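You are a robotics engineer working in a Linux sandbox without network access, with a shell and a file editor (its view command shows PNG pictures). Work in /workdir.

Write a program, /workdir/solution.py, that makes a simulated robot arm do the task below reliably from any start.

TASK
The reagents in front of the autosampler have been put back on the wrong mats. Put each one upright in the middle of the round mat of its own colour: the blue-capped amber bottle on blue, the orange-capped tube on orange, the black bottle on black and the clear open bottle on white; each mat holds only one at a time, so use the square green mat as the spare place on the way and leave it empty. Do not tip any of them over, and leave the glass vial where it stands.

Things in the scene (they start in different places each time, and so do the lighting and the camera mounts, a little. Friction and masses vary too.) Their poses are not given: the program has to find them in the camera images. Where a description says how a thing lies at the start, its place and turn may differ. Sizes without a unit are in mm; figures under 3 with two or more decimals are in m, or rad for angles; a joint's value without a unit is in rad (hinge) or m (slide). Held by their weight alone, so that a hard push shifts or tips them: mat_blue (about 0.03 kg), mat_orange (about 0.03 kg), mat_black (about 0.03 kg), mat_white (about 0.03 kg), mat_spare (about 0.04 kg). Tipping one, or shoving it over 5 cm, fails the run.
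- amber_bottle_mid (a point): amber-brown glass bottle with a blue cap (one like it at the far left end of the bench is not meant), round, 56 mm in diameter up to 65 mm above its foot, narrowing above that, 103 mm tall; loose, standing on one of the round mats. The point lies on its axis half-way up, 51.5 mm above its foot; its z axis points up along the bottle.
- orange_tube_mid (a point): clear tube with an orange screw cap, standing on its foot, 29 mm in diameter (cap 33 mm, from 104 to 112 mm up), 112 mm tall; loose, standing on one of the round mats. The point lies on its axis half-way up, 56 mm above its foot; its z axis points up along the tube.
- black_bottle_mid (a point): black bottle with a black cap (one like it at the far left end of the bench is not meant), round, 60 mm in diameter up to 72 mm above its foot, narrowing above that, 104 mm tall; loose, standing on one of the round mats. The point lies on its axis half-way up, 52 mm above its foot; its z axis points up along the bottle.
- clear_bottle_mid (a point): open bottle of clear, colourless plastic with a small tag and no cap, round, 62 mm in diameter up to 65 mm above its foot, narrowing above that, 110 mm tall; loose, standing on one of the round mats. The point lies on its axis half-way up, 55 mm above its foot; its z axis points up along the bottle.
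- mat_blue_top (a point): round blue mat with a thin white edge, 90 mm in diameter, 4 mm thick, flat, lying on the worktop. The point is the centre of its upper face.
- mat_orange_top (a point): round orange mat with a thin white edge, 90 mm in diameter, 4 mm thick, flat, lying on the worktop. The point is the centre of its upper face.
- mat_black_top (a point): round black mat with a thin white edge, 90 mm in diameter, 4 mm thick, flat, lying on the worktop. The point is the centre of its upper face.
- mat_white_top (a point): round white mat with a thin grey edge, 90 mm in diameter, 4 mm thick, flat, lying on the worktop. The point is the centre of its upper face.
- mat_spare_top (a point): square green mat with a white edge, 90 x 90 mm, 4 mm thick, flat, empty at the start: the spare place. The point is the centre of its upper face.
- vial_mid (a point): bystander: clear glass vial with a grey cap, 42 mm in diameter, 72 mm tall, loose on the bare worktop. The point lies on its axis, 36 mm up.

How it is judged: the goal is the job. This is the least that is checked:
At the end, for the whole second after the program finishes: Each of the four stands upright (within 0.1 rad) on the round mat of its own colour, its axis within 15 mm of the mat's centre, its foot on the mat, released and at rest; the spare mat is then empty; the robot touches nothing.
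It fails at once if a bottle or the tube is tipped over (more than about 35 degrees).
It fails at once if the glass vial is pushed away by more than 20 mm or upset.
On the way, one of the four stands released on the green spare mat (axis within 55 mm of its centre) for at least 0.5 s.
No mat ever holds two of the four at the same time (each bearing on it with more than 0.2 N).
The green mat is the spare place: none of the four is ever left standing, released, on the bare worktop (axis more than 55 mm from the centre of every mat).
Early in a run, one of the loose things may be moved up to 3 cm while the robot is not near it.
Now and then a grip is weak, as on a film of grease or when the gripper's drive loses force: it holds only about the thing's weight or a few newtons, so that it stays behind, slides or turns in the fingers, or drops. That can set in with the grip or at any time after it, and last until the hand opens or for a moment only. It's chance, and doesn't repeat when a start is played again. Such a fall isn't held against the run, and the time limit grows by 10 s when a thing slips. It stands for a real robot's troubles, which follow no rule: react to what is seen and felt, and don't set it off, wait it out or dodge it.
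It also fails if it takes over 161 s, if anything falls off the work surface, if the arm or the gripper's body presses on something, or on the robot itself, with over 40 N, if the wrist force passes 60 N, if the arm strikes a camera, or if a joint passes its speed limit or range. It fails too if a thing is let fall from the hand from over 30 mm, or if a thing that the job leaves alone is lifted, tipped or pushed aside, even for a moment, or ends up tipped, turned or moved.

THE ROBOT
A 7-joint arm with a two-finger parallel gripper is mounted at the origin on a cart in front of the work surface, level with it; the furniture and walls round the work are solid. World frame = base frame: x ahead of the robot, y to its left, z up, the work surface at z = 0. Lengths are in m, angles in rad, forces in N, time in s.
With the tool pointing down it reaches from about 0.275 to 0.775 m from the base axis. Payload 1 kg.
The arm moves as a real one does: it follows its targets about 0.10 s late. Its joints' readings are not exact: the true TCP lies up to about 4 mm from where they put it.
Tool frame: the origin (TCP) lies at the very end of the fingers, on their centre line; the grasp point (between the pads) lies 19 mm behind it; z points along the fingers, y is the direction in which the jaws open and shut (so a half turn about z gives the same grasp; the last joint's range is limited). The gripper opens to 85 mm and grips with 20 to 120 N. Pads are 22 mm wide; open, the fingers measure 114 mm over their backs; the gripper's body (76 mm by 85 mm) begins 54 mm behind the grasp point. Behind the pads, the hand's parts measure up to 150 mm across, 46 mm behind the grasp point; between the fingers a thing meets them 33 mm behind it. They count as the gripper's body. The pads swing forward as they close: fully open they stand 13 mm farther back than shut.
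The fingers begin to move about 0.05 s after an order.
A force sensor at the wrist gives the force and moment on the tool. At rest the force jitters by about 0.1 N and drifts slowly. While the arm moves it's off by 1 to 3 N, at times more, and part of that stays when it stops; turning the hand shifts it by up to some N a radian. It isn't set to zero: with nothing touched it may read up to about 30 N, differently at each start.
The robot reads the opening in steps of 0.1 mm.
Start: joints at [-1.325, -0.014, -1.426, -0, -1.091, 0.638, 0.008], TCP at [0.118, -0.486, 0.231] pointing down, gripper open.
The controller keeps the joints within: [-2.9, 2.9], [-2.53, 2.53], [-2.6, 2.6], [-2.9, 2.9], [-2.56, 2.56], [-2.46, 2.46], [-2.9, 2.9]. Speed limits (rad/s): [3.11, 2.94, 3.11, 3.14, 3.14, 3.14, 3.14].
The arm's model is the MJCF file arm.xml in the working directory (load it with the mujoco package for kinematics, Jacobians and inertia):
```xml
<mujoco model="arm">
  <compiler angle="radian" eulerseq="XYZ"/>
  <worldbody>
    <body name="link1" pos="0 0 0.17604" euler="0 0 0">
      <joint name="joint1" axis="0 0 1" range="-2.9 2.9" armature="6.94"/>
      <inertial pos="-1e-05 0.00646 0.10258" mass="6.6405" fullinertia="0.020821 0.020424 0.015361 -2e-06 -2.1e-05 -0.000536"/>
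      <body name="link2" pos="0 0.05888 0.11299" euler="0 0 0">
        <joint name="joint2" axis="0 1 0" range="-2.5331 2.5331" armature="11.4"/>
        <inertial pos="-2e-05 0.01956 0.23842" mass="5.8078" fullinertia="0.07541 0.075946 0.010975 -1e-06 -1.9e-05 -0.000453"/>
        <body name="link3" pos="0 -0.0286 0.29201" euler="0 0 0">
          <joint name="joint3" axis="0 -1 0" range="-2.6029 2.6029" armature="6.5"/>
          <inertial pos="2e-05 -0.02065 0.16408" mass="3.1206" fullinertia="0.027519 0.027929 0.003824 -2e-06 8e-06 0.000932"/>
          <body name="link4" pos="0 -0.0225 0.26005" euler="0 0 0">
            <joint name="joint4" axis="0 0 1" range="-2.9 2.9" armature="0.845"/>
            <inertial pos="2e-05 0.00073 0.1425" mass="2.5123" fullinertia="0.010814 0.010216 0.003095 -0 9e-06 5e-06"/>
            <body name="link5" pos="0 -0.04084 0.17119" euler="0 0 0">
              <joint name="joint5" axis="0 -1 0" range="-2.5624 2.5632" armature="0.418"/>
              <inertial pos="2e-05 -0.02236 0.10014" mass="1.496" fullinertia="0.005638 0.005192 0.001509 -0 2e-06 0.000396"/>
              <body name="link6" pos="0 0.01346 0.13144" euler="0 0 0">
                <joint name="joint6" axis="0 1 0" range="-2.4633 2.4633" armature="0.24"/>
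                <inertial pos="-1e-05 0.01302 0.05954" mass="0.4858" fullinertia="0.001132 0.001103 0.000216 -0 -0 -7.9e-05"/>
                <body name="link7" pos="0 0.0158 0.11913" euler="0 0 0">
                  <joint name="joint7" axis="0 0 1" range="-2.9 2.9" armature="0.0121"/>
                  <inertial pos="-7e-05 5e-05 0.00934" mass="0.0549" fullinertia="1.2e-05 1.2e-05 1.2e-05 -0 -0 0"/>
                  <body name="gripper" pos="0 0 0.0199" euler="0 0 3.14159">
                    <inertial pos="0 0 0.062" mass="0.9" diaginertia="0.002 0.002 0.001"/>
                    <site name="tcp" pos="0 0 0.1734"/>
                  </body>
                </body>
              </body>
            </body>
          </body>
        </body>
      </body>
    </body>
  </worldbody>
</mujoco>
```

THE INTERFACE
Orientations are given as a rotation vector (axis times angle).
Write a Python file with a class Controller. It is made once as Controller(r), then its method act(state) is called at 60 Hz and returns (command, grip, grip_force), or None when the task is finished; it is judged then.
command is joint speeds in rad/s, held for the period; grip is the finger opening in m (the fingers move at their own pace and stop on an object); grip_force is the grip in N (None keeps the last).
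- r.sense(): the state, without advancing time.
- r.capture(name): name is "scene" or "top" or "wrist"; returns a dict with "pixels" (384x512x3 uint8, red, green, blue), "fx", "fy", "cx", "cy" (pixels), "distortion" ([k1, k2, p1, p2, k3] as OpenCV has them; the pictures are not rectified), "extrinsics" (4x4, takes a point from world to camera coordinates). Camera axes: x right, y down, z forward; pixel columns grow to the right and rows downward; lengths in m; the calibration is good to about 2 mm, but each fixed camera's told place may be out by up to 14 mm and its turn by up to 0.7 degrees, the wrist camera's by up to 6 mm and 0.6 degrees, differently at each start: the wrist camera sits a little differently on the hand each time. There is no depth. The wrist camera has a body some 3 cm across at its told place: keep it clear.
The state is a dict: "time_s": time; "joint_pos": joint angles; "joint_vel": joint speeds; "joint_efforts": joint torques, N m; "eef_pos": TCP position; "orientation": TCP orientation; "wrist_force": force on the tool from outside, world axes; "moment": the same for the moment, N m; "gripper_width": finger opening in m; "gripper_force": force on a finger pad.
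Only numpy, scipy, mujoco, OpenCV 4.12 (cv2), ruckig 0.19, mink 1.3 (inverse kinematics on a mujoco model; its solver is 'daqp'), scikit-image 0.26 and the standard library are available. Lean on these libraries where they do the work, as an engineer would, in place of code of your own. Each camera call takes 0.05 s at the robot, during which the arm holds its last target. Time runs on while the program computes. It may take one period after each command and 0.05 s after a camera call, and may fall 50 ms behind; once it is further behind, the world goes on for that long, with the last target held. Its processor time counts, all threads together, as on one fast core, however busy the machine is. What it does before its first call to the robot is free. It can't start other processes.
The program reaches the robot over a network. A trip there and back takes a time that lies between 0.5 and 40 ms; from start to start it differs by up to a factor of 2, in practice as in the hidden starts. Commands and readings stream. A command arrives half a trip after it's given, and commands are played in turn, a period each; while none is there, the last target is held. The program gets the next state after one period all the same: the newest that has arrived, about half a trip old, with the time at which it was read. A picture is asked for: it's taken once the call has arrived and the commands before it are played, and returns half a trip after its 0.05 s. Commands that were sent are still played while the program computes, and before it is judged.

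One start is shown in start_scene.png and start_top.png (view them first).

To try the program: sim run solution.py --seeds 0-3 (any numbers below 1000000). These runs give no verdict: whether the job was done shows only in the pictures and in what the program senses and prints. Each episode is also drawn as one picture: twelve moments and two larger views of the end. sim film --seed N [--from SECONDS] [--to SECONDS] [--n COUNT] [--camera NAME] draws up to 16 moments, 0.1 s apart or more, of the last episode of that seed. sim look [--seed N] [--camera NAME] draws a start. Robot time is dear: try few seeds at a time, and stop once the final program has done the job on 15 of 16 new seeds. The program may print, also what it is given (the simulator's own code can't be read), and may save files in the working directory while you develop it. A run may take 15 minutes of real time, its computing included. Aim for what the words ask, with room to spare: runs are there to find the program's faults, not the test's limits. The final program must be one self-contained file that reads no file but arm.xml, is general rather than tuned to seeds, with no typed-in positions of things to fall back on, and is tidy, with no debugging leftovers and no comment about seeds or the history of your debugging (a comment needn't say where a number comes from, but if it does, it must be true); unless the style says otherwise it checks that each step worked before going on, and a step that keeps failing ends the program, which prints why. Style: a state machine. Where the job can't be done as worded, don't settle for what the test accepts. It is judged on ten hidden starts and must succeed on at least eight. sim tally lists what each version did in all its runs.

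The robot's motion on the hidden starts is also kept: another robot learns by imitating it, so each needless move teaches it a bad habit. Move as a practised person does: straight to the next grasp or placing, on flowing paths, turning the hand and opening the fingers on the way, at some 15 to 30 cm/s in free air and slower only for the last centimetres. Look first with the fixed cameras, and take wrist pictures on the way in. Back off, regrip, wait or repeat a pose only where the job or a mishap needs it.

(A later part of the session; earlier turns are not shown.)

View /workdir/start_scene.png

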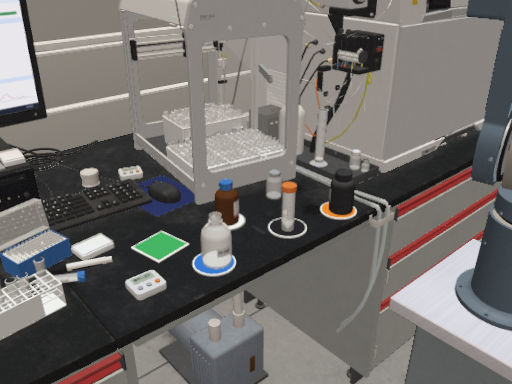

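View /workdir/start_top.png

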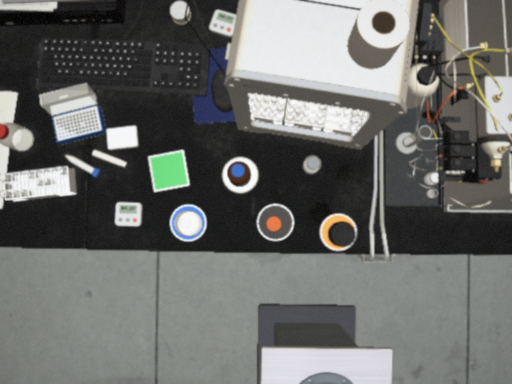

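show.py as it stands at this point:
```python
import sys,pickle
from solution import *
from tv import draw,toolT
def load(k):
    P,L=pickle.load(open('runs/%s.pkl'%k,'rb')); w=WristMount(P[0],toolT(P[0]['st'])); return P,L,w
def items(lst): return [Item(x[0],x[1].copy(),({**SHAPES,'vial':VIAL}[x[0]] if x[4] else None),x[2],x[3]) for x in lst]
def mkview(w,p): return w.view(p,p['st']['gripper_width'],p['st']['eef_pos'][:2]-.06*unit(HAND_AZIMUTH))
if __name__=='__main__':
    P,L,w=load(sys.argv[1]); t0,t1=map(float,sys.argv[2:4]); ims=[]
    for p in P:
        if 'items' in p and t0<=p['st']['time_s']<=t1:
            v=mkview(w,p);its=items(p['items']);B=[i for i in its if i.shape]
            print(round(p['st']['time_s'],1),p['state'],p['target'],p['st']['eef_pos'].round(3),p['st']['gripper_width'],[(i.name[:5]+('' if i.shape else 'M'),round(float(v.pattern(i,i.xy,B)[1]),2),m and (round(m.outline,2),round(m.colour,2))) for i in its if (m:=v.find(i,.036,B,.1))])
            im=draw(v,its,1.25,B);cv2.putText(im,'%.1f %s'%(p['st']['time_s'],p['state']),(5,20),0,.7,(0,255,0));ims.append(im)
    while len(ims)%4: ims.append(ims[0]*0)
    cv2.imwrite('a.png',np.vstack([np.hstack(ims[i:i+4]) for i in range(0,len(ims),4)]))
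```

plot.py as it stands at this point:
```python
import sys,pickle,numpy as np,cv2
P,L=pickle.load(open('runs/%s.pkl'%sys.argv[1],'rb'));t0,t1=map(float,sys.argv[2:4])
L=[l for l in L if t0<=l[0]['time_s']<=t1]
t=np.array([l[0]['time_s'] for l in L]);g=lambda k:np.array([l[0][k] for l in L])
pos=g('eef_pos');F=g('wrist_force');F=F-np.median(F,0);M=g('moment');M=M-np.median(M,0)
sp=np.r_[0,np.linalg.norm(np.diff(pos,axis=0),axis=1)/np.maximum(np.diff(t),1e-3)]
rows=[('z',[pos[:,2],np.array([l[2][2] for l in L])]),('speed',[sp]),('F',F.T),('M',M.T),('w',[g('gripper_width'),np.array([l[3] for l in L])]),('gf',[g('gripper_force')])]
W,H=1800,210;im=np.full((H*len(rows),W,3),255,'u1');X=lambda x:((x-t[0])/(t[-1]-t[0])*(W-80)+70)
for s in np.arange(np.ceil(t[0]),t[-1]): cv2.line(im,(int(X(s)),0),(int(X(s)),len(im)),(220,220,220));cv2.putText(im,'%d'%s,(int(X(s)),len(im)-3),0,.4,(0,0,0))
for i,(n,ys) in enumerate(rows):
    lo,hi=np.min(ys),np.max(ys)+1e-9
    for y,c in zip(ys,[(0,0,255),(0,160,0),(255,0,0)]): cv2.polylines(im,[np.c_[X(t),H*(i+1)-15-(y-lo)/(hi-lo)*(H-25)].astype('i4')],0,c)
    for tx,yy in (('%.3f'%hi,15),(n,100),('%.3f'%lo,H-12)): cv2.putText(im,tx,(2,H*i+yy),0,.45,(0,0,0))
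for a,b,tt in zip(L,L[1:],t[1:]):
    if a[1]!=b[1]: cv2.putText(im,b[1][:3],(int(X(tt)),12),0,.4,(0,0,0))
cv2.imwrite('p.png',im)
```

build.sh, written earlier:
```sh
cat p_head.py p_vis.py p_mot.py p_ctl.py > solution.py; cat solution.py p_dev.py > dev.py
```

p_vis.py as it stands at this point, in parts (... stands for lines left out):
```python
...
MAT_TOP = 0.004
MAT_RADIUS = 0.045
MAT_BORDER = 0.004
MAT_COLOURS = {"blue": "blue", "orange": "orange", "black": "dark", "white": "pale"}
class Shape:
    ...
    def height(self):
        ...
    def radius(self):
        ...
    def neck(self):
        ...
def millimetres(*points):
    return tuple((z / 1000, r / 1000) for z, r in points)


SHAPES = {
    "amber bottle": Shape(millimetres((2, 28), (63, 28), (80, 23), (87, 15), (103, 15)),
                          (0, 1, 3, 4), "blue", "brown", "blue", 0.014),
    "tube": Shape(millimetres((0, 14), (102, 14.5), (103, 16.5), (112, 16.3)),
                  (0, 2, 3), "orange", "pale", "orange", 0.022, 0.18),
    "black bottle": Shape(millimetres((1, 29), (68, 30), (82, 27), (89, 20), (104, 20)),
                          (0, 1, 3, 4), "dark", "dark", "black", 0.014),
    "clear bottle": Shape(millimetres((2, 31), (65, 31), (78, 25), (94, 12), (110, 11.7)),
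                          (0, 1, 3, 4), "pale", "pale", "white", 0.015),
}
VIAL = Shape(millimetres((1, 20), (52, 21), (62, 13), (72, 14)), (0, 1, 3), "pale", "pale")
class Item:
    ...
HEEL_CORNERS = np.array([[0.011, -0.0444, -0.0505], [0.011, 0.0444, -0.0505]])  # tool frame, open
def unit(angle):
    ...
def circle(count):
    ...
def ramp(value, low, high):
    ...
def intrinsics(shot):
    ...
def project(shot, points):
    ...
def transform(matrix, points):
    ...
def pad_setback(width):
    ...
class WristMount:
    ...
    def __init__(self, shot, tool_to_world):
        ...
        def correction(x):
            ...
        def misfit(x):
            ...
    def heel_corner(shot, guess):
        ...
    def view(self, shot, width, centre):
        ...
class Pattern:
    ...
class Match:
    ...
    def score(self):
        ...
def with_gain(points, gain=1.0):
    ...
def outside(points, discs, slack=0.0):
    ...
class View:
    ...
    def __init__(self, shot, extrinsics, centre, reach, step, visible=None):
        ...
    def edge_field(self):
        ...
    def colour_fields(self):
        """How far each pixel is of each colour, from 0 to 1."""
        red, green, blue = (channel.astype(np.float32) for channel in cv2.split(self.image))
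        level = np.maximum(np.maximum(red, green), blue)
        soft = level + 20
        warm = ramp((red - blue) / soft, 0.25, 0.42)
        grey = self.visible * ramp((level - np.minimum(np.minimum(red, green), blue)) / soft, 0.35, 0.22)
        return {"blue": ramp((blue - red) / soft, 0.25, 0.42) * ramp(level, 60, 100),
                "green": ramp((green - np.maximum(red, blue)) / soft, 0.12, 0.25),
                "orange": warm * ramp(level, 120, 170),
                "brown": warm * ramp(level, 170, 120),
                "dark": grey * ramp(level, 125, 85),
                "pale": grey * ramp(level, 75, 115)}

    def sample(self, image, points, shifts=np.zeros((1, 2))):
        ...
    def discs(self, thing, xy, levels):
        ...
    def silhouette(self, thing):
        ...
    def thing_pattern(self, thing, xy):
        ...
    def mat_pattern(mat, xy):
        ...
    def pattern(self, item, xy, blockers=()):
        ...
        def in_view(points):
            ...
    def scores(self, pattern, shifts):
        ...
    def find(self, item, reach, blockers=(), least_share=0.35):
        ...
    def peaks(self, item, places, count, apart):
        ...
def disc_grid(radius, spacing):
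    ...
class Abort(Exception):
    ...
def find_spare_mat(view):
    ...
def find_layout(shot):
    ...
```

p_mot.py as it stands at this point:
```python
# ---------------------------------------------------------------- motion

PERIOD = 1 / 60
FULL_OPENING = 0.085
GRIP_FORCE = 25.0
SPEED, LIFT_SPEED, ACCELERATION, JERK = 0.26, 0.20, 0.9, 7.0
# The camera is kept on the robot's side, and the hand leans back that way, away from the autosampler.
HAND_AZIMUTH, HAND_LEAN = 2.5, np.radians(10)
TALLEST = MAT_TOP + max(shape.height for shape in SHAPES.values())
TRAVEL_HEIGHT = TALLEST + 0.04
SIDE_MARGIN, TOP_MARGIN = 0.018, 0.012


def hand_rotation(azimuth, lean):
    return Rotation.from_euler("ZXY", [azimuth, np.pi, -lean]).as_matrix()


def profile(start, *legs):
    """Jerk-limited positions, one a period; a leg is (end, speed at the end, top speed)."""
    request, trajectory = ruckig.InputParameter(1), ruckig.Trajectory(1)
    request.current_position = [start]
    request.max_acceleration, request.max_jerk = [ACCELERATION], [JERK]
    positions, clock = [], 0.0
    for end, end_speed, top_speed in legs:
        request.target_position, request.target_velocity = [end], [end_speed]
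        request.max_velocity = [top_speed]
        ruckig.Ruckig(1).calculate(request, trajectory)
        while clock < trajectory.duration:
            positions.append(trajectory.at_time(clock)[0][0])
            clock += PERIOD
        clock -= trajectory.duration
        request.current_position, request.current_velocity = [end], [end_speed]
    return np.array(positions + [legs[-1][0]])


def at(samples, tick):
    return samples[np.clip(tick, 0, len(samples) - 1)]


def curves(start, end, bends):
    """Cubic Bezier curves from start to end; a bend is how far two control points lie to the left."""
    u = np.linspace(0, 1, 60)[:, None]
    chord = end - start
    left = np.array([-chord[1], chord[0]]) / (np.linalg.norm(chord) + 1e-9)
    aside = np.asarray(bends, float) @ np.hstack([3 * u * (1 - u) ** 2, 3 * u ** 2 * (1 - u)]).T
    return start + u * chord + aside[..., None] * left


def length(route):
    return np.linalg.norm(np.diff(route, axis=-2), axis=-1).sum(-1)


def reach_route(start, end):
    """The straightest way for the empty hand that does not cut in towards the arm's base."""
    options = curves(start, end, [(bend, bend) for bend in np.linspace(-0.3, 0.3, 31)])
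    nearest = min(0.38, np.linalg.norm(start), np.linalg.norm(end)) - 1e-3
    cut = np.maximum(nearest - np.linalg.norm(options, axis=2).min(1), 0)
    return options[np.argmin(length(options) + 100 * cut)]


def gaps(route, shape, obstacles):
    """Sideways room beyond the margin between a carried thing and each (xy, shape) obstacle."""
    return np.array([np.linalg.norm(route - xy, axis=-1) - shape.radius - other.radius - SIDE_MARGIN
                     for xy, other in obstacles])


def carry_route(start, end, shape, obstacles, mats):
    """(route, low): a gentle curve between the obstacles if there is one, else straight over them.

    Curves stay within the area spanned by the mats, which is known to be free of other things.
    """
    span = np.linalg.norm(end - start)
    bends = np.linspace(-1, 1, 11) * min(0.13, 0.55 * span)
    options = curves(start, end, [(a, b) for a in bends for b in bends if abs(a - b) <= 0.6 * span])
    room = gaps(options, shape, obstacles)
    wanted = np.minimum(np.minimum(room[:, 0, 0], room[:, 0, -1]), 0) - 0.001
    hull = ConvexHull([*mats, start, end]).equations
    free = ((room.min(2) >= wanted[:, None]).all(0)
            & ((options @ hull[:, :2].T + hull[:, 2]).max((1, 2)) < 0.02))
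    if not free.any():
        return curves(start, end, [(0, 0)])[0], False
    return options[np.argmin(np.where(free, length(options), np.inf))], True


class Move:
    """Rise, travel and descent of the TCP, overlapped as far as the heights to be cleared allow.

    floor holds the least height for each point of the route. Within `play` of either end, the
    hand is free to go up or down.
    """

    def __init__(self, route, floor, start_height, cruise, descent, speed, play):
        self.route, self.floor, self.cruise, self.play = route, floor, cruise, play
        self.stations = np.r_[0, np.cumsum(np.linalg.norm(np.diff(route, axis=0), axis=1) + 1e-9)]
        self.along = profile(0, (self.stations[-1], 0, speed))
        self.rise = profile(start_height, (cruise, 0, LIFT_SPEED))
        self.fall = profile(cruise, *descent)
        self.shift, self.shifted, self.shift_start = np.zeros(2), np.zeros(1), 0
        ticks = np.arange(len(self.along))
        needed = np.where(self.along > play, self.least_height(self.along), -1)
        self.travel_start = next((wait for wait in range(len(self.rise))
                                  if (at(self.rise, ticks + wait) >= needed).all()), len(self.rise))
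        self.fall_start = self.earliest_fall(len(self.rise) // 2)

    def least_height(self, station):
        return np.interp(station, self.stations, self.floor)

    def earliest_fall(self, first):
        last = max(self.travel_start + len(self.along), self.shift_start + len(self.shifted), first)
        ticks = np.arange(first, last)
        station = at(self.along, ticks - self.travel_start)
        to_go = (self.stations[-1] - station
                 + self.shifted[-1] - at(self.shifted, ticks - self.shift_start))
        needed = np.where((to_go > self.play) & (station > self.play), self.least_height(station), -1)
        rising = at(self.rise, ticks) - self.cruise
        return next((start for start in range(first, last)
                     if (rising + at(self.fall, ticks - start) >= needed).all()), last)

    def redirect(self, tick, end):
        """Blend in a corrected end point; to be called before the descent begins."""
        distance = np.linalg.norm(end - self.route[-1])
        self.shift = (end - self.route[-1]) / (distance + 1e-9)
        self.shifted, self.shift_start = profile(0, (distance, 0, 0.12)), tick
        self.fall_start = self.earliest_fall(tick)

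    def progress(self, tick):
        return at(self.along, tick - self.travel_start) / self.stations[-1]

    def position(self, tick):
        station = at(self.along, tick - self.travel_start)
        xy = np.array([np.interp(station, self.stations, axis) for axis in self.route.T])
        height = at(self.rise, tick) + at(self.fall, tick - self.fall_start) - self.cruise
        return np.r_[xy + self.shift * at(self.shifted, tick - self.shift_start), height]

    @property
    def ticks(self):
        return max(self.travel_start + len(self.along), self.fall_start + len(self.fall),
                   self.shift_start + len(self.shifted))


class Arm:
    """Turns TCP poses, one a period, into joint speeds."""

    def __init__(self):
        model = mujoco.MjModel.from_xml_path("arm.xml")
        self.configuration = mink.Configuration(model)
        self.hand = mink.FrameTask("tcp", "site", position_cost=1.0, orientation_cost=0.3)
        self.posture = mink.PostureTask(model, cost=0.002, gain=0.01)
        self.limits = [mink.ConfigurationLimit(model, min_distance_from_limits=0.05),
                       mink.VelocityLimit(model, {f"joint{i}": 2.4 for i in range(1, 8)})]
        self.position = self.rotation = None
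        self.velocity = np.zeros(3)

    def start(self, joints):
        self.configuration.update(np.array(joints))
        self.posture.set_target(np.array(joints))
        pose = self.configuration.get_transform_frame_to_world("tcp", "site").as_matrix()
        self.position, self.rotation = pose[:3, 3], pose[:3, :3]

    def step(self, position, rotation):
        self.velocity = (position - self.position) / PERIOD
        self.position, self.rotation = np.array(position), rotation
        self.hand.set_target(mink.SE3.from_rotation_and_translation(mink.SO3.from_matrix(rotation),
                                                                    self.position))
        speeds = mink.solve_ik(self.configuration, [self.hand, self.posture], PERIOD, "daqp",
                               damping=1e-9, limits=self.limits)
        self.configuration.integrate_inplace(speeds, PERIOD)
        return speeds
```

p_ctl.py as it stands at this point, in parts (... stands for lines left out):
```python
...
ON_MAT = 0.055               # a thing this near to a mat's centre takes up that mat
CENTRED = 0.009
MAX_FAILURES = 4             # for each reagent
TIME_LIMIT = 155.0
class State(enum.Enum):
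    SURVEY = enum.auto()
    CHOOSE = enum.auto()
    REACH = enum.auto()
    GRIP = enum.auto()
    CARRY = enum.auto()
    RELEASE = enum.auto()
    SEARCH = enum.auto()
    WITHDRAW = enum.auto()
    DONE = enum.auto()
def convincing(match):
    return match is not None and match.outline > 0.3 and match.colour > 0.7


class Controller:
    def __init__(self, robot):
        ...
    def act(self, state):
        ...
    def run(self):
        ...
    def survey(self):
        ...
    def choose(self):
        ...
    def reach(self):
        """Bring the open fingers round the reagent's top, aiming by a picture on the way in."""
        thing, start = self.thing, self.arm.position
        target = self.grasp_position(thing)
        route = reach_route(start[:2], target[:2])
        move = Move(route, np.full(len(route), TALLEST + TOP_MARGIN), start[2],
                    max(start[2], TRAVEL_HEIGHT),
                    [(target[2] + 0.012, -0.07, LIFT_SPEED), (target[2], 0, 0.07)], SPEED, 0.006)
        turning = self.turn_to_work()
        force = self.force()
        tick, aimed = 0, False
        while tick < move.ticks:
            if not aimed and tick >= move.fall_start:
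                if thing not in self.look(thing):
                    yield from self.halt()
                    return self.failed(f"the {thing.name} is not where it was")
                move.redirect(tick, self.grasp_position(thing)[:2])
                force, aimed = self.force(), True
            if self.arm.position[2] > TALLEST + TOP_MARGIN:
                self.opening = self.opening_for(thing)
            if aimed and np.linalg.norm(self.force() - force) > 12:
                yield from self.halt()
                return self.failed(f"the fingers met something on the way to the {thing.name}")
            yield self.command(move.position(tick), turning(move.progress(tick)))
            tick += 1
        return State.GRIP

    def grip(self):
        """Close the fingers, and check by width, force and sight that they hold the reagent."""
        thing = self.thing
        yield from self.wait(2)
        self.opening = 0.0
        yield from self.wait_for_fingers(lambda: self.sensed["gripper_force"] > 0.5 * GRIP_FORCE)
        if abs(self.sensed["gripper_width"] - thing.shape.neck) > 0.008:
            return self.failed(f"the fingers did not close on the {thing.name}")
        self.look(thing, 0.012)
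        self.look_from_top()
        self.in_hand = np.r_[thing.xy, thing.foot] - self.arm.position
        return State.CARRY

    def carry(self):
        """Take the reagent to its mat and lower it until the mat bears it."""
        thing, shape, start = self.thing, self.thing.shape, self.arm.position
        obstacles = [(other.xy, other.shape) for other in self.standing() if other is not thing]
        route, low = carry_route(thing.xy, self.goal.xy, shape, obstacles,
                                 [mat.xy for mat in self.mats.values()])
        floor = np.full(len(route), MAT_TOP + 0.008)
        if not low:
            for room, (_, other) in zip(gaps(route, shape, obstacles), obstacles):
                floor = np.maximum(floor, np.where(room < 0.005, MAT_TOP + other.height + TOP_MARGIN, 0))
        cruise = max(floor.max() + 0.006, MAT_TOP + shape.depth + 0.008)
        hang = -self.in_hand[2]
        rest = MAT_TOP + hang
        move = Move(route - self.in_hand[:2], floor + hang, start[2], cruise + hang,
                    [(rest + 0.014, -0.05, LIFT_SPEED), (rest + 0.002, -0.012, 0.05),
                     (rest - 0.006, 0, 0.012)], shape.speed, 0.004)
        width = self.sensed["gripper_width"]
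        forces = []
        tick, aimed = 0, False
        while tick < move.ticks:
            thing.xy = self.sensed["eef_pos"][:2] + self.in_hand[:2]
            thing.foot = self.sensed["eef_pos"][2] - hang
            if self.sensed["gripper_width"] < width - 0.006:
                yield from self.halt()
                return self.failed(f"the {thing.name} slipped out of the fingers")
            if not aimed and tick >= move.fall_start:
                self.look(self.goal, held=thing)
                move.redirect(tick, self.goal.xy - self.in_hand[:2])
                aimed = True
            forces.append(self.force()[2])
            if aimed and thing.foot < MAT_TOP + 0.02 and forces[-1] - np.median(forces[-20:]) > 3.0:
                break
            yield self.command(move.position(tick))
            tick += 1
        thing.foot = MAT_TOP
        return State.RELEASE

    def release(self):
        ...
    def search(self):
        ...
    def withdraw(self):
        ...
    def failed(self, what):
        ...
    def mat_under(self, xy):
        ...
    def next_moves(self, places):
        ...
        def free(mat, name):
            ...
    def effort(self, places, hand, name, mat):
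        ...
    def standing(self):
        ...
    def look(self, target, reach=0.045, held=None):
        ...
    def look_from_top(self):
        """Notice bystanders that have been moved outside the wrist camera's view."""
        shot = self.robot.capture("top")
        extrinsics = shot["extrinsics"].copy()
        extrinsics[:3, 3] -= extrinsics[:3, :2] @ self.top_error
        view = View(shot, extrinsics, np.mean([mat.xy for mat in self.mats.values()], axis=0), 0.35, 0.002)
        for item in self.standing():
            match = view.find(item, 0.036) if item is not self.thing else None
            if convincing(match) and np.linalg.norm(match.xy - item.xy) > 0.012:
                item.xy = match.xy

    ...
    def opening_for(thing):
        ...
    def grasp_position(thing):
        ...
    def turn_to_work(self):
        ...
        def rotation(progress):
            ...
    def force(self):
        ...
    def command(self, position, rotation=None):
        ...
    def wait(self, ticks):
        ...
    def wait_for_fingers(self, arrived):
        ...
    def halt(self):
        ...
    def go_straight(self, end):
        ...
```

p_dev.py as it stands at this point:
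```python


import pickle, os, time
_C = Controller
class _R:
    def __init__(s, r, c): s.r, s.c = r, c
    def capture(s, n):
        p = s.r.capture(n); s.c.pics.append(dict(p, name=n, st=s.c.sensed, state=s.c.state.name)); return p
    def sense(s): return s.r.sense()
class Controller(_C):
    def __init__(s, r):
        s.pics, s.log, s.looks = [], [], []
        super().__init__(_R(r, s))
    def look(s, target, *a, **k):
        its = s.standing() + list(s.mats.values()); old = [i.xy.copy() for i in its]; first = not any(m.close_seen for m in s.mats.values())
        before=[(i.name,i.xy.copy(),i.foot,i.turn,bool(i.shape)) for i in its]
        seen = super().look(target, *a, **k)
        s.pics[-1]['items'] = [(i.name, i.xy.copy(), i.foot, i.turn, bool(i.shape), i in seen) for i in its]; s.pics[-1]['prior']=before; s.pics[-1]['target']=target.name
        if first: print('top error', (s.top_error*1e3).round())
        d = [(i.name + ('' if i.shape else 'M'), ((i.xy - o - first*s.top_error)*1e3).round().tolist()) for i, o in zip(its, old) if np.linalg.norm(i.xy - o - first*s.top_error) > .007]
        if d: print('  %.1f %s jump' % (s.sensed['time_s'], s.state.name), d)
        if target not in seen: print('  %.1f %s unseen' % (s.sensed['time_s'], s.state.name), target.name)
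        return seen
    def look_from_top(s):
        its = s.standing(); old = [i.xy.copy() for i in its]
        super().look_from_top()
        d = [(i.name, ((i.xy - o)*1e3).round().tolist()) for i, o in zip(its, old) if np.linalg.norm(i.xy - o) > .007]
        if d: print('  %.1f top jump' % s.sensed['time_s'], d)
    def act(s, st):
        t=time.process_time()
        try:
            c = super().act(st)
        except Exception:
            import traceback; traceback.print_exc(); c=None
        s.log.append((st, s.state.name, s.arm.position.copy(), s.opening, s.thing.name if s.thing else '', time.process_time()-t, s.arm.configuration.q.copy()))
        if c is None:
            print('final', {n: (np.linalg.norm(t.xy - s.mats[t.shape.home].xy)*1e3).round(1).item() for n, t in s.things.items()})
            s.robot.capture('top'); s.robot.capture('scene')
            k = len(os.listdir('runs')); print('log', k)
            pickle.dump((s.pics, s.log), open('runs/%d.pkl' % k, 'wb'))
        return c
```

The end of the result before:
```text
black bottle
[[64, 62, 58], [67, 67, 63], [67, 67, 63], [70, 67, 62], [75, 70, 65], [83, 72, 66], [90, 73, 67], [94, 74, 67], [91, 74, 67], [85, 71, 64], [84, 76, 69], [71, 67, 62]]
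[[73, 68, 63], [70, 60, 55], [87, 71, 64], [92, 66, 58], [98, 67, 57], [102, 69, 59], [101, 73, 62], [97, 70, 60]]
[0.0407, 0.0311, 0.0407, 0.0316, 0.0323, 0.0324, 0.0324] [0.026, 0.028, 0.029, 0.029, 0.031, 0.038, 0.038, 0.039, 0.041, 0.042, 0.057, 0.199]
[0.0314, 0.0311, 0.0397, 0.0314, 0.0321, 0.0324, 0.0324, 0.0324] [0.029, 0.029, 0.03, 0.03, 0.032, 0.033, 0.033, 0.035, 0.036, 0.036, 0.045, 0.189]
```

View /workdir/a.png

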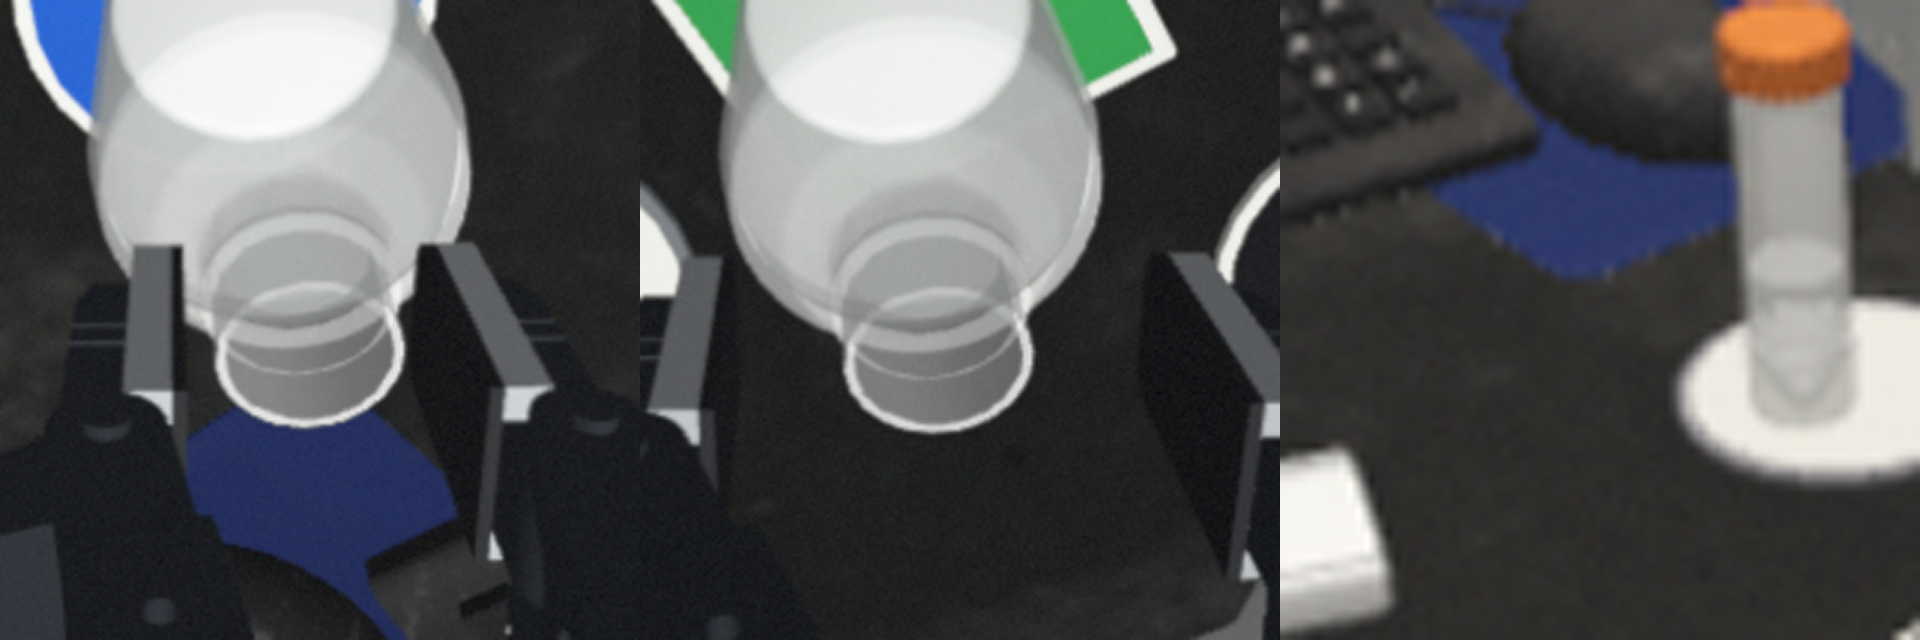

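```bash
cd /workdir; python - <<'E'
def sub(f,*pairs):
    s=open(f).read()
    for a,b in zip(pairs[::2],pairs[1::2]):
        assert s.count(a)==1,(a,s.count(a)); s=s.replace(a,b)
    open(f,'w').write(s)
open('ed.py','w').write('''def sub(f,*pairs):
    s=open(f).read()
    for a,b in zip(pairs[::2],pairs[1::2]):
        assert s.count(a)==1,(a,s.count(a)); s=s.replace(a,b)
    open(f,'w').write(s)
''')
sub('p_vis.py','''        grey = self.visible * ramp((level - np.minimum(np.minimum(red, green), blue)) / soft, 0.35, 0.22)
''','''        tint = (level - np.minimum(np.minimum(red, green), blue)) / soft
''','"dark": grey * ramp(level, 125, 85)','"dark": self.visible * ramp(tint, 0.45, 0.3) * ramp(level, 135, 95)',
'"pale": grey *','"pale": ramp(tint, 0.35, 0.22) *','"white", 0.015','"white", 0.011')
sub('p_mot.py','''        self.rise = profile(start_height, (cruise, 0, LIFT_SPEED))
''','''        sinking = (start_height - cruise) / (len(self.along) * PERIOD)
        self.rise = profile(start_height, (cruise, 0, sinking if sinking > 0.005 else LIFT_SPEED))
''','''        self.fall_start = self.earliest_fall(len(self.rise) // 2)
''','''        self.aim_tick = self.travel_start + np.argmax(self.along >= self.stations[-1] - AIM_DISTANCE)
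        self.fall_start = self.earliest_fall(self.aim_tick)
''','SIDE_MARGIN, TOP','AIM_DISTANCE = 0.03          # the wrist picture is taken with this much of the way left\nSIDE_MARGIN, TOP',
'''        return max(self.travel_start + len(self.along), self.fall''','''        return max(len(self.rise), self.travel_start + len(self.along), self.fall''')
s=open('p_ctl.py').read().replace("not aimed and tick >= move.fall_start","tick == move.aim_tick")
open('p_ctl.py','w').write(s)
sub('p_ctl.py','''start[2],
                    max(start[2], TRAVEL_HEIGHT),''','''start[2], TRAVEL_HEIGHT,''',
'match.colour > 0.7','match.colour > 0.6',
'abs(self.sensed["gripper_width"] - thing.shape.neck) > 0.008','not -0.006 < self.sensed["gripper_width"] - thing.shape.neck < 0.014',
'''            match = view.find(item, 0.036) if item is not self.thing else None
            if convincing(match) and np.linalg.norm(match.xy - item.xy) > 0.012:
                item.xy = match.xy
''','''            if item is self.thing:
                continue
            here, best = view.find(item, 0.008), view.find(item, 0.04)
            if here and convincing(best) and best.score > here.score + 0.2:
                item.xy = best.xy
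''')
sub('p_dev.py',"            s.robot.capture('top')","            L=s.log; print('grips',[(a[4][:3],round(b[0]['gripper_width']*1e3,1),round(b[0]['gripper_force'])) for a,b in zip(L,L[1:]) if a[1]=='GRIP'!=b[1]])\n            s.robot.capture('top')")
E
sh build.sh; sim run dev.py --seeds 1-4
```

```text
seed 1: ran (27.75 s, 0.11 s of it while the program computed)
  peaks (forces smoothed over 0.04 s; joint_speed as a share of its limit): {'wrist_N': 9.67, 'joint_speed': 0.31}
  printed:
    top error [ 12. -15.]
    Done: every reagent stands on its own mat.
    final {'amber bottle': 2.0, 'tube': 1.2, 'black bottle': 0.9, 'clear bottle': 3.5}
    grips [('amb', 32.9, 13), ('bla', 40.8, 25), ('tub', 31.0, 26), ('cle', 29.6, 24), ('amb', 32.9, 15)]
    log 3
seed 2: ran (33.19 s, 0.12 s of it while the program computed)
  peaks (forces smoothed over 0.04 s; joint_speed as a share of its limit): {'wrist_N': 17.26, 'joint_speed': 0.62}
  printed:
    top error [-9. -1.]
      23.1 CARRY jump [('black bottle', [5.0, 7.0])]
      25.1 REACH jump [('black bottle', [-6.0, -8.0])]
      29.6 CARRY unseen white
    Done: every reagent stands on its own mat.
    final {'amber bottle': 0.1, 'tube': 1.8, 'black bottle': 1.5, 'clear bottle': 1.4}
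    grips [('bla', 40.7, 24), ('tub', 31.1, 26), ('bla', 40.7, 24), ('cle', 29.0, 25), ('amb', 32.9, 14), ('bla', 40.7, 21), ('cle', 29.5, 24)]
    log 5
seed 3: ran (32.78 s, 0.15 s of it while the program computed)
  peaks (forces smoothed over 0.04 s; joint_speed as a share of its limit): {'wrist_N': 18.33, 'joint_speed': 0.73}
  printed:
    top error [ 1. 10.]
      24.6 CARRY unseen blue
    Done: every reagent stands on its own mat.
    final {'amber bottle': 2.4, 'tube': 2.4, 'black bottle': 4.0, 'clear bottle': 2.1}
    grips [('cle', 29.6, 23), ('tub', 30.9, 27), ('cle', 29.2, 25), ('bla', 40.7, 24), ('amb', 32.9, 13), ('bla', 40.8, 26)]
    log 4
seed 4: ran (35.02 s, 0.12 s of it while the program computed)
  peaks (forces smoothed over 0.04 s; joint_speed as a share of its limit): {'wrist_N': 22.21, 'joint_speed': 0.61}
  printed:
    top error [ 12. -10.]
      16.6 RELEASE jump [('tube', [5.0, 7.0])]
    At 16.6 s the tube stands off the centre of its mat; trying again.
      25.0 REACH jump [('amber bottle', [-5.0, 6.0])]
      28.1 RELEASE jump [('amber bottle', [-1.0, 7.0])]
    Done: every reagent stands on its own mat.
    final {'amber bottle': 7.2, 'tube': 1.4, 'black bottle': 0.8, 'clear bottle': 2.2}
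    grips [('tub', 31.0, 26), ('cle', 29.1, 25), ('tub', 31.0, 26), ('tub', 31.0, 26), ('bla', 40.8, 25), ('amb', 31.8, 23), ('bla', 40.7, 17)]
    log 6
seed 1 drawn, picture: /workdir/pics/film_15_1.png
seed 2 drawn, picture: /workdir/pics/film_15_2.png
seed 3 drawn, picture: /workdir/pics/film_15_3.png
seed 4 drawn, picture: /workdir/pics/film_15_4.png
4 run
```

```bash
cd /workdir; python show.py 6 12 29; python plot.py 6 0 35
```

View /workdir/a.png

View /workdir/p.png

```text
13.5 REACH tube [0.597 0.266 0.157] 0.068544 [('tube', 1.0, (0.61, 1.0)), ('black', 0.45, (0.49, 1.0)), ('vial', 0.15, (0.83, 0.0)), ('orangM', 1.0, (0.85, 1.0)), ('blueM', 0.66, (0.8, 1.0)), ('spareM', 0.85, (0.73, 1.0))]
14.7 GRIP tube [0.628 0.313 0.093] 0.030996 [('tube', 0.63, (0.51, 0.93)), ('orangM', 0.79, (0.85, 1.0)), ('spareM', 0.8, (0.72, 1.0))]
15.5 CARRY orange [0.606 0.24  0.121] 0.03087 [('tube', 0.63, (0.15, 0.96)), ('black', 0.25, (0.52, 1.0)), ('orangM', 0.8, (0.84, 1.0)), ('blueM', 0.42, (0.78, 0.96)), ('spareM', 1.0, (0.68, 0.99))]
16.6 RELEASE tube [0.591 0.196 0.094] 0.063756 [('tube', 0.96, (0.56, 0.93)), ('black', 0.42, (0.46, 1.0)), ('whiteM', 0.21, (0.7, 0.99)), ('orangM', 0.83, (0.84, 1.0)), ('blueM', 0.34, (0.84, 1.0)), ('spareM', 0.61, (0.71, 0.99))]
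16.8 REACH tube [0.591 0.196 0.094] 0.068544 [('tube', 1.0, (0.59, 0.93)), ('black', 0.42, (0.47, 1.0)), ('whiteM', 0.21, (0.69, 0.99)), ('orangM', 0.83, (0.84, 1.0)), ('blueM', 0.34, (0.84, 1.0)), ('spareM', 0.61, (0.71, 0.99))]
18.1 GRIP tube [0.595 0.203 0.092] 0.030996 [('tube', 0.61, (0.49, 0.96)), ('black', 0.31, (0.52, 1.0)), ('orangM', 0.81, (0.84, 1.0)), ('blueM', 0.36, (0.8, 1.0)), ('spareM', 0.66, (0.7, 1.0))]
18.2 CARRY orange [0.595 0.203 0.092] 0.030996 [('tube', 0.61, (0.49, 0.96)), ('black', 0.31, (0.52, 1.0)), ('orangM', 0.81, (0.84, 1.0)), ('blueM', 0.36, (0.82, 1.0)), ('spareM', 0.66, (0.7, 1.0))]
19.6 RELEASE tube [0.59  0.196 0.091] 0.063756 [('tube', 1.0, (0.59, 0.93)), ('black', 0.39, (0.46, 1.0)), ('whiteM', 0.19, (0.7, 1.0)), ('orangM', 0.83, (0.85, 1.0)), ('blueM', 0.35, (0.83, 1.0)), ('spareM', 0.59, (0.7, 1.0))]
20.5 REACH black bottle [0.512 0.174 0.16 ] 0.075978 [('tube', 0.64, (0.54, 1.0)), ('black', 1.0, (0.56, 1.0)), ('clear', 0.92, (0.46, 0.97)), ('vial', 0.62, (0.46, 0.69)), ('whiteM', 0.67, (0.69, 1.0)), ('orangM', 0.85, (0.82, 1.0)), ('blueM', 0.58, (0.85, 1.0)), ('spareM', 0.54, (0.69, 1.0))]
21.8 GRIP black bottle [0.461 0.165 0.092] 0.040824 [('black', 0.78, (0.49, 1.0)), ('clear', 0.11, (0.76, 0.0)), ('vial', 0.12, (0.24, 0.0)), ('whiteM', 0.44, (0.75, 0.99)), ('orangM', 0.33, (0.8, 1.0)), ('blueM', 0.6, (0.86, 1.0))]
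22.9 CARRY spare [0.586 0.276 0.112] 0.040194 [('tube', 0.21, (0.71, 0.0)), ('black', 0.76, (0.47, 0.99)), ('orangM', 0.5, (0.8, 1.0)), ('blueM', 0.59, (0.82, 1.0)), ('spareM', 0.6, (0.7, 1.0))]
24.1 RELEASE black bottle [0.627 0.313 0.09 ] 0.070182 [('tube', 0.3, (0.82, 0.0)), ('black', 1.0, (0.51, 1.0)), ('orangM', 0.67, (0.84, 1.0)), ('spareM', 0.68, (0.74, 1.0))]
25.0 REACH amber bottle [0.551 0.354 0.162] 0.066024 [('amber', 1.0, (0.7, 0.96)), ('black', 1.0, (0.51, 1.0)), ('blackM', 0.65, (0.85, 1.0)), ('orangM', 0.41, (0.73, 1.0)), ('blueM', 0.68, (0.76, 1.0)), ('spareM', 0.75, (0.65, 1.0))]
26.2 GRIP amber bottle [0.496 0.383 0.092] 0.031752 [('amber', 0.74, (0.53, 0.95)), ('black', 0.15, (0.05, 1.0)), ('blackM', 0.65, (0.84, 1.0)), ('blueM', 0.12, (0.57, 1.0))]
27.4 CARRY blue [0.473 0.209 0.111] 0.02646 [('amber', 0.64, (0.34, 0.74)), ('clear', 0.18, (0.64, 0.0)), ('whiteM', 0.44, (0.77, 1.0)), ('blackM', 0.23, (0.85, 0.99)), ('orangM', 0.22, (0.78, 1.0)), ('blueM', 0.6, (0.85, 1.0)), ('spareM', 0.27, (0.62, 0.98))]
28.1 RELEASE amber bottle [0.462 0.159 0.1  ] 0.061866 [('amber', 1.0, (0.71, 0.76)), ('clear', 0.12, (0.75, 0.0)), ('vial', 0.27, (0.04, 0.26)), ('whiteM', 0.41, (0.73, 1.0)), ('orangM', 0.44, (0.77, 0.98)), ('blueM', 0.64, (0.86, 1.0))]
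```

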